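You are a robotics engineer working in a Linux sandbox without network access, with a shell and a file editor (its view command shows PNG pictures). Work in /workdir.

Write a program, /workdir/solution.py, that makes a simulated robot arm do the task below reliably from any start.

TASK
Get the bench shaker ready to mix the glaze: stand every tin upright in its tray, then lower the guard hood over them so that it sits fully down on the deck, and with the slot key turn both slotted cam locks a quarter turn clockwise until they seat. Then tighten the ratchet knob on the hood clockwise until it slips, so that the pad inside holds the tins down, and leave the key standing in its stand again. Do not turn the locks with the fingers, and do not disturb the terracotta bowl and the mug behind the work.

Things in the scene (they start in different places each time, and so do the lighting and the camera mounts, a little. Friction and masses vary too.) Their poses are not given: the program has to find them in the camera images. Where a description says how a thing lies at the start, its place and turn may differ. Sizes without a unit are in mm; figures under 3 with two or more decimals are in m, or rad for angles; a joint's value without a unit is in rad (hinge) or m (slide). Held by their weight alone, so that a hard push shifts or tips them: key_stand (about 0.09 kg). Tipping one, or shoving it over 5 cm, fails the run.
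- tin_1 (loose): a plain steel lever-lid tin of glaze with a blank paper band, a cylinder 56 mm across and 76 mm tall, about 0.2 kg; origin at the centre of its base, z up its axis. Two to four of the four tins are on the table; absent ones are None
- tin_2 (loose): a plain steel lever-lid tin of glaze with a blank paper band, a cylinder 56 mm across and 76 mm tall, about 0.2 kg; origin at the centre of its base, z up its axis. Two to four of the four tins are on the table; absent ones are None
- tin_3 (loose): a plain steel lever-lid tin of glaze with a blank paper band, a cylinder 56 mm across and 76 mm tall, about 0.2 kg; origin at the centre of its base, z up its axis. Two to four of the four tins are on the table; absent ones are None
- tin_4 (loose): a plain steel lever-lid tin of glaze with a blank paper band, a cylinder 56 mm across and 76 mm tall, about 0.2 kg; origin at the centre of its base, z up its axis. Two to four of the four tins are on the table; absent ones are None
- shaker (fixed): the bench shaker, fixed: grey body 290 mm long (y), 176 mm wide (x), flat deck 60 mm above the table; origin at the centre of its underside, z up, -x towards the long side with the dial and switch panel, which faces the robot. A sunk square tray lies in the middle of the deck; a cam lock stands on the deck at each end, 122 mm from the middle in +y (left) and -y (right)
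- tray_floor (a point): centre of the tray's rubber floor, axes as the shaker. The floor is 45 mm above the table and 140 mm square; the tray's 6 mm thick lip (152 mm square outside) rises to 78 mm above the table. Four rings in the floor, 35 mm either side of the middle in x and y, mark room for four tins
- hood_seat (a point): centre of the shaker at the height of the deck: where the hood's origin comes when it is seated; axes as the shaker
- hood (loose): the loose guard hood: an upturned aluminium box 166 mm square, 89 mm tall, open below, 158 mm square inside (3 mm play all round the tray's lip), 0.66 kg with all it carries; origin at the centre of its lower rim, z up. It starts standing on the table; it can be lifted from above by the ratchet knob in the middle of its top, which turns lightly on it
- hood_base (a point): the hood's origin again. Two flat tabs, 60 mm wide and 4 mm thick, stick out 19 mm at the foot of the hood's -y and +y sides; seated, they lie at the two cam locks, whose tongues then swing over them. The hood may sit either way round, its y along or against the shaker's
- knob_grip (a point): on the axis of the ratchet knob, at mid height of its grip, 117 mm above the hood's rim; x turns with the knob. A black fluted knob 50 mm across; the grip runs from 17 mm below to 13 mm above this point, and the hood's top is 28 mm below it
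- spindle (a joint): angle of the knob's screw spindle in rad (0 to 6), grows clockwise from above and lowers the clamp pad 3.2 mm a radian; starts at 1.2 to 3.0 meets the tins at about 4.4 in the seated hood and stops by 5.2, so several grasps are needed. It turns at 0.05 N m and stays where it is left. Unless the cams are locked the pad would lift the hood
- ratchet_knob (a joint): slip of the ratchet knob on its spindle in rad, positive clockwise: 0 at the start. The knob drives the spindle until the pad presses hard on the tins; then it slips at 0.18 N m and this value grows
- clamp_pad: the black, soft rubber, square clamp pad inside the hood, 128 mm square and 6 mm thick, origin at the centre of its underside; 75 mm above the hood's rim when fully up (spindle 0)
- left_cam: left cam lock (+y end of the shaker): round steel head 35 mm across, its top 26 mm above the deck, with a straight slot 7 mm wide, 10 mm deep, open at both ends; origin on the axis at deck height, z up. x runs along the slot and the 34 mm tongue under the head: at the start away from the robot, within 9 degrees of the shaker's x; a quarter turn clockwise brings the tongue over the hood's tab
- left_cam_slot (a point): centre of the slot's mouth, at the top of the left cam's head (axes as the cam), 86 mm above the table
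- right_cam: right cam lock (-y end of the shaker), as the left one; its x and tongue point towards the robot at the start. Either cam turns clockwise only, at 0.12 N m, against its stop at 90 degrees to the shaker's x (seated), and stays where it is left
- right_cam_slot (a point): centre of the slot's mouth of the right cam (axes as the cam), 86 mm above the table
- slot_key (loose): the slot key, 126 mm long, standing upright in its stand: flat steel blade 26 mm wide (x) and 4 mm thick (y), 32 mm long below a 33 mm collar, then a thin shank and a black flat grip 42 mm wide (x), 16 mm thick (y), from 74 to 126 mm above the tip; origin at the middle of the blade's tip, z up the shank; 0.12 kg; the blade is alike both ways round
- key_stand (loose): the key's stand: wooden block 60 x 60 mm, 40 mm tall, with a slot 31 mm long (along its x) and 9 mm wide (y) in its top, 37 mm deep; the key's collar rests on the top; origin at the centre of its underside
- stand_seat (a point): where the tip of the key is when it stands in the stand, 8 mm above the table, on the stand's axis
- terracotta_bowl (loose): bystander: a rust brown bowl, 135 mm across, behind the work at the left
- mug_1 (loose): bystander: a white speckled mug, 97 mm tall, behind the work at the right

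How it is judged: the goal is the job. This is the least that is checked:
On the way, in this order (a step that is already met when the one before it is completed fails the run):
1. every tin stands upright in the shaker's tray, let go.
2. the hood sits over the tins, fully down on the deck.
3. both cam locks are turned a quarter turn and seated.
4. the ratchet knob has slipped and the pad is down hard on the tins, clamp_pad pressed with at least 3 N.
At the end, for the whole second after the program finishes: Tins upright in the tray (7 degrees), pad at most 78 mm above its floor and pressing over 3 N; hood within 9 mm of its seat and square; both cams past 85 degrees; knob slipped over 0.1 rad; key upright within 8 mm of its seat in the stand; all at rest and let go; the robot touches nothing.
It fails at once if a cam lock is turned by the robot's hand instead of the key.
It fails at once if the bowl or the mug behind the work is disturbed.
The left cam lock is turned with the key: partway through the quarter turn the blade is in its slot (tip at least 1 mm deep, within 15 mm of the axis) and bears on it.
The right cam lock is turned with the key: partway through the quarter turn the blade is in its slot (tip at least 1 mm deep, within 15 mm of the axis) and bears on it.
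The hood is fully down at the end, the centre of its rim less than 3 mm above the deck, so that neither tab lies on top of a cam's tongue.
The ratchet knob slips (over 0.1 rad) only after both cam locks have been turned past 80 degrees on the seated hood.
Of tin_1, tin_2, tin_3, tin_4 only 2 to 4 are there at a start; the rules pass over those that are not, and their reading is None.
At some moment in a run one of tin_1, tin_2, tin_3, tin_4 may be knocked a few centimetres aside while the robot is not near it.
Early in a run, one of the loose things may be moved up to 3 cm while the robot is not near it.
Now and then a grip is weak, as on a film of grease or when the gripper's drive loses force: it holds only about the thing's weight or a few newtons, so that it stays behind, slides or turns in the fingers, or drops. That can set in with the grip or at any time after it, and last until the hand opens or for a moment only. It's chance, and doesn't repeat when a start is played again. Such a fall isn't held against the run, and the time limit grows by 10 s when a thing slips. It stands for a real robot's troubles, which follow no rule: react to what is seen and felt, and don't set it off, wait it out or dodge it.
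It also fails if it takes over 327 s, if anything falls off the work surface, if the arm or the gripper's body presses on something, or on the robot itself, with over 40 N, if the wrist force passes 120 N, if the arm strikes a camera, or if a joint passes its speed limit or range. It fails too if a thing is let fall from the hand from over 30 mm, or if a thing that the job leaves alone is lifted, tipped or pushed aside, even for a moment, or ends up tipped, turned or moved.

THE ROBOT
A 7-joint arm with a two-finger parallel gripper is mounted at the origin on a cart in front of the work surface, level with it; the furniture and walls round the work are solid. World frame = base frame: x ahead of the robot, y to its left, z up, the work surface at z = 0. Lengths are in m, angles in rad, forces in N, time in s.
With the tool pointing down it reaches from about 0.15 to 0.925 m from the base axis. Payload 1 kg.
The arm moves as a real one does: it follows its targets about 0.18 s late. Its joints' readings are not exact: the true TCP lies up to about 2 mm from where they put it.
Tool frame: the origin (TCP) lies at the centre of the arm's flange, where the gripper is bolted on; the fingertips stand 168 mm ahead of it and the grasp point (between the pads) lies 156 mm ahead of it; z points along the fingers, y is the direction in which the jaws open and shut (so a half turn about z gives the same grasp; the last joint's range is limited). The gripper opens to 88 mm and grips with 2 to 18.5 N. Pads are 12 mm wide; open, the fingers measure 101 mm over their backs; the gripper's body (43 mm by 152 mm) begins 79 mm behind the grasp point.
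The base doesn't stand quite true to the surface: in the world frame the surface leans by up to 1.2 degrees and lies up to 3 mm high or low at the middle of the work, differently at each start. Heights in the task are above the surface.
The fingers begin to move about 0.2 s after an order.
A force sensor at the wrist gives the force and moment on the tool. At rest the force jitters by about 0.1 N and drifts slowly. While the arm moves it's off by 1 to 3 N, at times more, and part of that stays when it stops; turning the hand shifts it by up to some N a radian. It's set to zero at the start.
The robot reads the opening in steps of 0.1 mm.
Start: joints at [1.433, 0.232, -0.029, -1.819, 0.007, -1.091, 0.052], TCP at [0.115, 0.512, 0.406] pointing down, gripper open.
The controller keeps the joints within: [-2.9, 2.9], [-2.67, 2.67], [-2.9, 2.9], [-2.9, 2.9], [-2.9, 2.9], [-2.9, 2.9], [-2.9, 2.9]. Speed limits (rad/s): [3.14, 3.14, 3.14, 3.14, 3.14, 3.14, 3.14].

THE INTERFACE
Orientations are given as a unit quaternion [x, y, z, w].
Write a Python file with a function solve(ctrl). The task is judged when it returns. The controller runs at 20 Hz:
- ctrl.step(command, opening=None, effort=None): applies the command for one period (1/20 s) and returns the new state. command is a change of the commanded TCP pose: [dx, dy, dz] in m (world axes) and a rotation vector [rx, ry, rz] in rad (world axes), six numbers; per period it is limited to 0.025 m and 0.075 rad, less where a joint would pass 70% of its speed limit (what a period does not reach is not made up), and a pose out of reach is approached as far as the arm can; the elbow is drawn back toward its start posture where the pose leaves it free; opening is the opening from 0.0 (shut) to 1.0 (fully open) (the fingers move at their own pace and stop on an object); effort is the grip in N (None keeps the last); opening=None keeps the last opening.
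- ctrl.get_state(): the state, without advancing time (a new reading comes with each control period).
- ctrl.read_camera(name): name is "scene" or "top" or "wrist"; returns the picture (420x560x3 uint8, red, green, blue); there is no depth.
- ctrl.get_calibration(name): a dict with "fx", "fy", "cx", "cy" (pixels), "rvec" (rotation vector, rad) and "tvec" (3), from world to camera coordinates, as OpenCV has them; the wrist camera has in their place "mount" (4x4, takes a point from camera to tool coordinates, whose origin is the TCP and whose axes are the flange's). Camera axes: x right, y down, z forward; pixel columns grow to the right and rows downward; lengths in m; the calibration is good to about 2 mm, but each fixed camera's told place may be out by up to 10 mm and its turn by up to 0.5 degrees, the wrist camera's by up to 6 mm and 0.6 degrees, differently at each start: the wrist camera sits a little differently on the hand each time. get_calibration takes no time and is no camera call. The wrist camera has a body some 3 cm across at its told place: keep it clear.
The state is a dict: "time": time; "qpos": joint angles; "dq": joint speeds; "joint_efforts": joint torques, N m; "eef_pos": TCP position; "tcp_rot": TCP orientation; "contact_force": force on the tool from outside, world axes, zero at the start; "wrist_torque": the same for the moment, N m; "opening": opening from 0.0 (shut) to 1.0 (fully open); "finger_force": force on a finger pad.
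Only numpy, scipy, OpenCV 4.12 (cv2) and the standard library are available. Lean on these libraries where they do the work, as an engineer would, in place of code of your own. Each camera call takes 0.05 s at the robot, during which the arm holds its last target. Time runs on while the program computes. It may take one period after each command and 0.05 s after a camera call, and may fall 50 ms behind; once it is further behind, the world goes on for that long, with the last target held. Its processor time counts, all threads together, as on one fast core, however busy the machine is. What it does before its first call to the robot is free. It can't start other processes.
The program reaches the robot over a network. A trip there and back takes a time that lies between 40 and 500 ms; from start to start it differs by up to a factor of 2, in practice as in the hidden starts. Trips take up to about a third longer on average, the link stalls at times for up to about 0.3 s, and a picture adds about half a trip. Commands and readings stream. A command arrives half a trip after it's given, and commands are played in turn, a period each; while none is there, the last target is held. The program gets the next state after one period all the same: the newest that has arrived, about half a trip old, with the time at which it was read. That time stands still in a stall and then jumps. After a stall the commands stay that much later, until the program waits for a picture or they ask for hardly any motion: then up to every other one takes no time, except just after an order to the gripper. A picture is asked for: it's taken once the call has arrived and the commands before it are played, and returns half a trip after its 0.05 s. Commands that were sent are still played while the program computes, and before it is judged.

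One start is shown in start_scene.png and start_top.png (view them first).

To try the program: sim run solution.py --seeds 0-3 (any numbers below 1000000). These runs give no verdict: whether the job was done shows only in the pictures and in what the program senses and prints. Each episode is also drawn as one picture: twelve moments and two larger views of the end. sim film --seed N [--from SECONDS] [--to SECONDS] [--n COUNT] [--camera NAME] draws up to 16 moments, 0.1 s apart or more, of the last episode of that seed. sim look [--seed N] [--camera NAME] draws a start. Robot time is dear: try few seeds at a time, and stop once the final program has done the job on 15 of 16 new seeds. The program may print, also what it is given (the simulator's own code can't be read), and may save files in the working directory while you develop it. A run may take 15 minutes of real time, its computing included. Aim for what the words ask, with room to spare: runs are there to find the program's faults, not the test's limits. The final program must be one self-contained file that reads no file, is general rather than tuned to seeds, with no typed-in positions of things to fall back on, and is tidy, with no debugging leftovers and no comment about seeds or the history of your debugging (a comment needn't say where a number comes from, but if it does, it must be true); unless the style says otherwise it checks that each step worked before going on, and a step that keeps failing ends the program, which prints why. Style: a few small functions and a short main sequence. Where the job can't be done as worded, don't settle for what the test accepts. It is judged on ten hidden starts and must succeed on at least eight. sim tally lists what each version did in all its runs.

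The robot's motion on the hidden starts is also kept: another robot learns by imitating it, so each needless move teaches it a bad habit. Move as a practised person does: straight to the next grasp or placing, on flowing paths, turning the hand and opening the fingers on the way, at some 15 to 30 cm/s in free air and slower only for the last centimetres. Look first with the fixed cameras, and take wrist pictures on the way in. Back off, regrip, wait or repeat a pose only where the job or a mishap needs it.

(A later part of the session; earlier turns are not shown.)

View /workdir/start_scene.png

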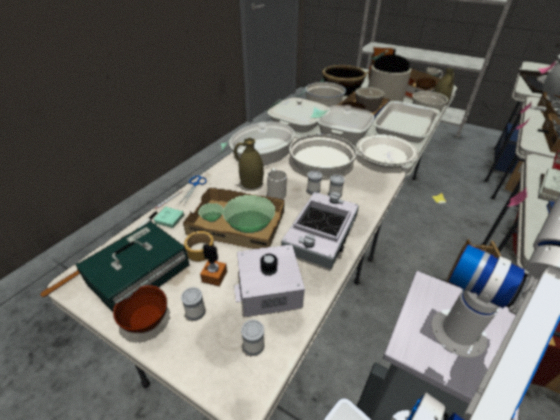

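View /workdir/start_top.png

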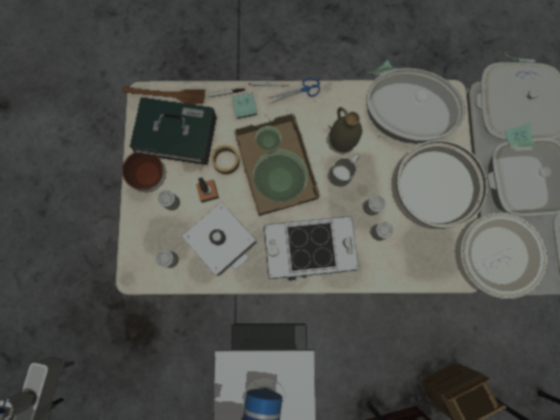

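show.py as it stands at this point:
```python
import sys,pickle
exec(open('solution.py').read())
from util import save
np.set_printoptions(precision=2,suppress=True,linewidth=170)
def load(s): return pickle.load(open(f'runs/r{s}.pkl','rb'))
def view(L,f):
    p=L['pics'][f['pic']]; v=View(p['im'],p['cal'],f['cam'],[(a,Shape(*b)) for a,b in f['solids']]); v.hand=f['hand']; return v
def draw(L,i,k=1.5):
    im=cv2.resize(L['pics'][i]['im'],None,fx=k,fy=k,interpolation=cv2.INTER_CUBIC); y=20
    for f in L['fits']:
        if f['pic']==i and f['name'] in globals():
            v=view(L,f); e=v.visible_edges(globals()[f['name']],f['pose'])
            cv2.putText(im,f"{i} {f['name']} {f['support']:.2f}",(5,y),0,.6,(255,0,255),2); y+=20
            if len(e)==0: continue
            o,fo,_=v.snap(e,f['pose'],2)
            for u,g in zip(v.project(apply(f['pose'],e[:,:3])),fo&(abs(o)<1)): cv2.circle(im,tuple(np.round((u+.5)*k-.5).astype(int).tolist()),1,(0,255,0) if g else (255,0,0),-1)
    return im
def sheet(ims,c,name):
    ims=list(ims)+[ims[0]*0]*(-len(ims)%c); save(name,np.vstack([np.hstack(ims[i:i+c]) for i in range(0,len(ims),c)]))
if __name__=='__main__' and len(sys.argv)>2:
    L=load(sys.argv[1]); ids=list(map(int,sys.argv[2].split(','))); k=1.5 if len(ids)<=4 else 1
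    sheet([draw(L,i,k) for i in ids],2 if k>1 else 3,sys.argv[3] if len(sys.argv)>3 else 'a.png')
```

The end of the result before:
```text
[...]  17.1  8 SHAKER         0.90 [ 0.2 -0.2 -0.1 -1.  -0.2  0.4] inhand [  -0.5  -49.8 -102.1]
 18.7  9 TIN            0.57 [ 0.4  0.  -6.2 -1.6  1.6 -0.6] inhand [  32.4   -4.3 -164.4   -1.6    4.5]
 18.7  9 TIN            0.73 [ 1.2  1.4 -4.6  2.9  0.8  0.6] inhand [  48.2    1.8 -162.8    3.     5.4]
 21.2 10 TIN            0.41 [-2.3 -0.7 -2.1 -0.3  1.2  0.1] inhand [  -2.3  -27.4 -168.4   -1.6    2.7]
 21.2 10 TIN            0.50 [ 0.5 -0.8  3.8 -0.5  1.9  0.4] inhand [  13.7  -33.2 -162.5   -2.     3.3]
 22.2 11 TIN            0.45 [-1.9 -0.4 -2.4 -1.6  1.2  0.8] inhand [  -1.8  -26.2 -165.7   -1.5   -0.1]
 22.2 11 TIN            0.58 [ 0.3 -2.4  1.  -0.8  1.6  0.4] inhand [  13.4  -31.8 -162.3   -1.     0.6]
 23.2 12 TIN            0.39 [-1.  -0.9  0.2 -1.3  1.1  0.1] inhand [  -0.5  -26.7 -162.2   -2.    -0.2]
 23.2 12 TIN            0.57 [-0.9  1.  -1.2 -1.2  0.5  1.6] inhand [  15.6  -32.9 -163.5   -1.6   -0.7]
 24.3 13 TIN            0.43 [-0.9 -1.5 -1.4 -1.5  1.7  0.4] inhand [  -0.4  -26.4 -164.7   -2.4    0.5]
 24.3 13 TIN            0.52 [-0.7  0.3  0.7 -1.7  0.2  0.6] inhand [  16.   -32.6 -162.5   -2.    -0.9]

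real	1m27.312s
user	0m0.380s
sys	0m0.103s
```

```bash
cd /workdir; python3 show.py 24 0,3,9,10 a.png; python3 show.py 1 13,14,5,20 b.png;  python3 show.py 11 7,8,10,3 c.png
python3 - <<'E'
exec(open('show.py').read())
L=load(1)
for c,o,s in L['steps']:
    if 49<s['time']<53 or 56.3<s['time']<58: print(round(s['time'],2),s['eef_pos']*1000,round(s['qpos'][6],3),s['contact_force'],round(s['wrist_torque'][2],3),round(s['opening']*88,1),round(s['finger_force'],1))
E
```

View /workdir/a.png

View /workdir/b.png

View /workdir/c.png

```text
49.04 [453.97 -38.46 360.13] -0.191 [-2.44 -0.26 -0.82] -0.009 15.8 18.5
49.09 [453.98 -38.49 360.09] -0.191 [-2.51 -0.15 -0.73] -0.02 15.8 18.5
49.14 [454.01 -38.53 360.04] -0.191 [-2.49 -0.24 -0.73] -0.011 15.8 18.5
49.19 [453.99 -38.49 359.82] -0.19 [-2.4  -0.25 -0.92] 0.011 15.8 18.5
49.24 [453.86 -38.53 359.34] -0.19 [-2.3  -0.02 -0.97] -0.009 15.8 18.5
49.29 [453.69 -38.52 358.67] -0.19 [-2.37 -0.07 -0.84] -0.004 15.8 18.5
49.34 [453.36 -38.6  357.75] -0.19 [-2.6  -0.11 -1.15] -0.015 15.8 18.5
49.39 [452.9  -38.68 356.59] -0.191 [-2.47 -0.26 -1.11] -0.007 15.8 18.5
49.44 [452.46 -38.71 355.41] -0.191 [-2.47 -0.1  -1.05] -0.008 15.8 18.5
49.49 [452.19 -38.75 353.88] -0.192 [-2.71  0.1  -1.12] -0.003 15.8 18.5
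49.54 [452.06 -38.71 352.07] -0.192 [-2.52 -0.15 -1.1 ] -0.004 15.8 18.5
49.59 [452.03 -38.72 350.03] -0.192 [-3.03  0.23 -1.06] -0.001 15.8 18.5
49.64 [452.04 -38.71 347.97] -0.193 [-2.94 -0.61 -1.27] -0.017 15.8 18.5
49.69 [452.01 -38.71 345.9 ] -0.193 [-2.47 -0.6  -1.22] -0.014 15.8 18.5
49.74 [452.04 -38.66 344.01] -0.193 [-2.4  -0.69 -0.87] -0.009 15.8 18.5
49.79 [452.04 -38.67 342.42] -0.193 [-2.59 -0.13 -1.13] -0.005 15.8 18.5
49.84 [452.05 -38.64 341.17] -0.193 [-2.35 -0.29 -1.1 ] -0.011 15.8 18.5
49.89 [452.06 -38.7  340.32] -0.193 [-2.5  -0.09 -0.99] -0.019 15.8 18.5
49.94 [452.1  -38.67 339.84] -0.193 [-2.71 -0.08 -0.86] -0.013 15.8 18.5
49.99 [452.11 -38.66 339.52] -0.193 [-2.7  -0.06 -1.02] -0.008 15.8 18.5
50.04 [452.13 -38.59 339.36] -0.193 [-2.75 -0.05 -0.91] -0.011 15.8 18.5
50.09 [452.12 -38.6  339.28] -0.193 [-2.53 -0.03 -0.9 ] -0.005 15.8 18.5
50.14 [452.14 -38.59 339.22] -0.191 [-2.64 -0.08 -0.74] -0.007 15.8 18.5
50.19 [452.15 -38.61 339.17] -0.184 [-2.79 -0.16 -0.75] -0.004 15.9 10.4
50.24 [452.22 -38.63 339.24] -0.171 [-2.12 -0.11 -0.13] -0.002 15.9 8.9
50.29 [452.27 -38.35 339.21] -0.149 [-3.01  0.11  0.58] -0.014 15.9 8.7
50.34 [452.21 -38.19 339.12] -0.116 [-2.55  0.15  0.86] 0.008 15.9 8.7
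50.39 [451.97 -38.26 338.99] -0.075 [-2.44 -0.04  1.56] -0.006 15.9 8.7
50.44 [451.83 -38.26 338.89] -0.028 [-3.16  0.19  1.12] 0.014 15.9 8.7
50.49 [451.8  -38.08 338.81] 0.023 [-2.64  0.21  1.14] 0.071 16.2 8.7
50.54 [451.78 -37.92 338.72] 0.078 [-2.88  0.42  0.51] 0.09 16.6 8.7
50.59 [451.75 -37.78 338.63] 0.134 [-2.58  0.4   0.37] 0.096 17.3 8.8
50.64 [451.75 -37.7  338.63] 0.191 [-3.19  0.99  0.74] 0.108 17.3 17.9
50.69 [451.79 -37.56 338.61] 0.25 [-3.01  0.88  0.47] 0.127 17.3 17.9
50.74 [451.86 -37.47 338.61] 0.308 [-3.38  0.35  0.42] 0.114 17.3 17.9
50.79 [451.9  -37.33 338.57] 0.367 [-3.6   1.03  0.84] 0.124 17.3 17.9
50.84 [451.94 -37.26 338.62] 0.426 [-3.66  1.13  0.76] 0.115 17.3 17.9
50.89 [451.99 -37.12 338.58] 0.485 [-3.15  1.81  1.38] 0.11 17.3 17.9
50.94 [452.08 -37.03 338.59] 0.544 [-3.11  1.94  1.  ] 0.107 17.3 17.9
50.99 [452.13 -36.95 338.61] 0.603 [-4.09  1.93  1.19] 0.102 17.3 17.9
51.04 [452.19 -36.84 338.6 ] 0.662 [-4.02  1.69  0.83] 0.107 17.3 17.9
51.09 [452.29 -36.76 338.61] 0.721 [-3.36  2.59  0.44] 0.105 17.3 17.9
51.14 [452.34 -36.67 338.59] 0.78 [-4.27  2.46  0.14] 0.092 17.3 17.9
51.19 [452.45 -36.6  338.58] 0.839 [-3.36  2.99  0.08] 0.099 17.3 17.9
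51.24 [452.54 -36.54 338.61] 0.898 [-3.66  3.   -0.43] 0.097 17.3 17.9
51.29 [452.62 -36.41 338.61] 0.956 [-3.52  3.93  0.25] 0.09 17.3 17.9
51.34 [452.72 -36.38 338.59] 1.015 [-3.27  3.16  0.66] 0.092 17.3 17.9
51.39 [452.82 -36.29 338.6 ] 1.074 [-3.1   2.97  0.72] 0.091 17.3 17.9
51.44 [452.91 -36.26 338.61] 1.132 [-3.54  3.2   0.79] 0.083 17.3 17.9
51.49 [453.01 -36.25 338.62] 1.19 [-3.09  2.89  0.88] 0.09 17.3 17.9
51.54 [453.1 -36.2 338.6] 1.246 [-2.64  2.91  0.74] 0.081 17.3 17.9
51.59 [453.21 -36.16 338.6 ] 1.298 [-3.21  3.9   0.63] 0.081 17.3 17.9
51.64 [453.29 -36.16 338.6 ] 1.345 [-3.1   3.55  0.7 ] 0.077 17.3 17.9
51.69 [453.38 -36.16 338.59] 1.386 [-2.47  3.57 -0.1 ] 0.067 17.3 17.9
51.74 [453.45 -36.16 338.61] 1.419 [-2.96  4.08  0.45] 0.065 17.3 17.8
51.79 [453.48 -36.17 338.6 ] 1.444 [-2.89  4.56  0.27] 0.076 17.3 17.8
51.84 [453.46 -36.1  338.6 ] 1.463 [-2.53  3.73  0.79] 0.053 17.3 17.8
51.89 [453.44 -36.4  338.63] 1.476 [-2.82  4.08  0.87] 0.054 17.3 17.8
51.94 [453.49 -36.6  338.58] 1.485 [-2.92  4.38  1.47] 0.053 17.3 17.7
51.99 [453.73 -36.58 338.59] 1.491 [-2.98  4.53  2.4 ] 0.049 17.3 17.7
52.04 [453.93 -36.55 338.59] 1.495 [-3.09  4.36  2.03] 0.05 17.3 17.7
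52.09 [454.01 -36.47 338.64] 1.498 [-3.24  4.15  0.3 ] 0.058 17.3 17.7
52.14 [454.11 -36.52 338.64] 1.5 [-3.23  4.28 -0.24] 0.034 17.3 17.7
52.19 [454.06 -36.59 338.64] 1.501 [-3.13  4.32 -0.22] 0.054 17.3 17.7
52.24 [453.99 -36.62 338.68] 1.503 [-3.07  4.26 -0.57] 0.051 17.3 17.7
52.29 [453.88 -36.7  338.66] 1.504 [-3.07  4.24 -0.92] 0.048 17.3 17.7
52.34 [453.78 -36.77 338.7 ] 1.505 [-2.72  4.24 -1.22] 0.058 17.3 17.7
52.39 [453.72 -36.82 338.72] 1.506 [-2.69  4.22 -1.55] 0.06 17.3 17.7
52.44 [453.65 -36.87 338.73] 1.507 [-2.7   4.31 -1.85] 0.05 17.3 17.7
52.49 [453.61 -36.93 338.76] 1.507 [-2.69  4.14 -2.06] 0.038 17.1 17.7
52.54 [453.52 -36.99 338.78] 1.502 [-2.56  3.89 -1.74] 0.011 17.1 17.4
52.59 [453.53 -37.07 338.86] 1.493 [-2.79  3.71 -1.27] -0.029 17.1 17.0
52.64 [453.64 -37.26 339.1 ] 1.48 [-2.78  3.12 -0.86] -0.066 17.1 16.8
52.69 [453.59 -37.38 339.24] 1.464 [-3.07  3.67 -0.81] -0.061 17.1 16.8
52.74 [453.5  -37.47 339.24] 1.449 [-3.06  3.67 -1.09] -0.064 17.1 16.7
52.79 [453.41 -37.48 339.22] 1.437 [-2.96  3.49 -1.2 ] -0.056 17.1 16.7
52.84 [453.36 -37.46 339.21] 1.428 [-2.99  3.58 -1.1 ] -0.05 17.1 16.7
52.89 [453.38 -37.4  339.36] 1.423 [-3.43  3.63 -1.03] -0.062 17.1 16.7
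52.94 [453.14 -37.36 340.03] 1.42 [-2.55  3.55 -1.26] -0.053 17.1 16.8
52.99 [452.72 -37.2  341.68] 1.419 [-2.28  3.94 -1.65] -0.041 17.1 16.8
56.43 [ 497.52 -278.6   359.22] -0.629 [-2.53  0.04 -1.01] -0.008 17.1 16.7
56.48 [ 497.53 -278.63  359.16] -0.629 [-2.58  0.03 -0.99] -0.003 17.1 16.7
56.53 [ 497.52 -278.61  359.17] -0.629 [-2.55 -0.   -1.08] 0.001 17.1 16.7
56.58 [ 497.52 -278.63  359.06] -0.629 [-2.5  -0.01 -1.04] -0.007 17.1 16.7
56.63 [ 497.44 -278.66  358.78] -0.629 [-2.58 -0.05 -1.1 ] 0.003 17.1 16.7
56.68 [ 497.24 -278.74  358.28] -0.629 [-2.61 -0.1  -1.14] -0.004 17.1 16.7
56.73 [ 496.88 -278.79  357.38] -0.63 [-2.43  0.09 -0.81] -0.007 17.1 16.7
56.78 [ 496.25 -278.92  356.31] -0.631 [-2.37 -0.06 -0.98] -0.002 17.1 16.7
56.83 [ 495.59 -278.92  355.02] -0.633 [-2.72  0.06 -0.72] -0.006 17.1 16.7
56.88 [ 494.9  -279.01  353.6 ] -0.634 [-2.43 -0.12 -0.39] -0.003 17.1 16.7
56.93 [ 494.35 -279.02  352.33] -0.635 [-2.66 -0.06 -0.68] -0.006 17.1 16.7
56.98 [ 493.95 -279.01  351.1 ] -0.636 [-2.73 -0.3  -0.8 ] -0.01 17.1 16.7
57.03 [ 493.77 -279.07  349.57] -0.636 [-2.66 -0.14 -0.84] -0.007 17.1 16.7
57.08 [ 493.86 -279.09  347.98] -0.636 [-2.44  0.29  5.78] -0.013 17.1 16.7
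57.13 [ 494.56 -279.31  347.56] -0.637 [-2.34  0.69 10.01] -0.015 17.1 16.7
57.18 [ 495.1  -279.62  347.22] -0.637 [-2.38  0.85 11.11] 0.0 16.1 18.0
57.23 [ 495.09 -279.38  345.56] -0.637 [-2.57  0.98 -2.17] -0.004 15.8 18.4
57.28 [ 494.23 -278.89  342.6 ] -0.637 [-2.25  0.77 -2.34] -0.011 15.8 18.4
57.33 [ 493.7  -278.65  340.93] -0.636 [-2.69  0.42 -1.88] -0.001 15.8 18.4
57.38 [ 493.53 -278.63  340.99] -0.635 [-2.59 -0.48 -0.82] -0.011 15.8 18.4
57.43 [ 493.74 -278.76  342.19] -0.633 [-2.69 -0.31 -1.4 ] -0.013 15.8 18.4
57.48 [ 494.32 -278.97  344.84] -0.63 [-3.05 -0.17 -0.93] -0.001 15.8 18.4
57.53 [ 495.13 -279.1   348.43] -0.628 [-2.6   0.29 -1.1 ] -0.023 15.8 18.4
57.58 [ 495.93 -279.25  352.02] -0.626 [-2.7  -0.04 -1.05] -0.003 15.8 18.4
57.63 [ 496.46 -279.36  354.88] -0.625 [-2.53  0.07 -1.13] -0.002 15.8 18.4
57.68 [ 496.77 -279.32  356.76] -0.624 [-2.18 -0.24 -0.79] -0.005 15.8 18.4
57.73 [ 496.9  -279.16  358.04] -0.623 [-2.22  0.41 -1.  ] 0.0 15.8 18.4
57.78 [ 496.96 -278.92  359.4 ] -0.622 [-2.21  0.08 -1.19] 0.004 15.8 18.4
57.83 [ 497.01 -278.59  361.71] -0.622 [-2.45 -0.04 -1.41] -0.004 15.8 18.4
57.88 [ 497.14 -278.36  365.68] -0.621 [-2.65  0.1  -1.56] 0.004 15.8 18.4
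57.93 [ 497.41 -278.21  371.31] -0.621 [-2.67 -0.26 -1.17] 0.001 15.8 18.4
57.98 [ 497.81 -278.07  377.5 ] -0.62 [-2.96  0.14 -0.81] -0.009 15.8 18.4
```

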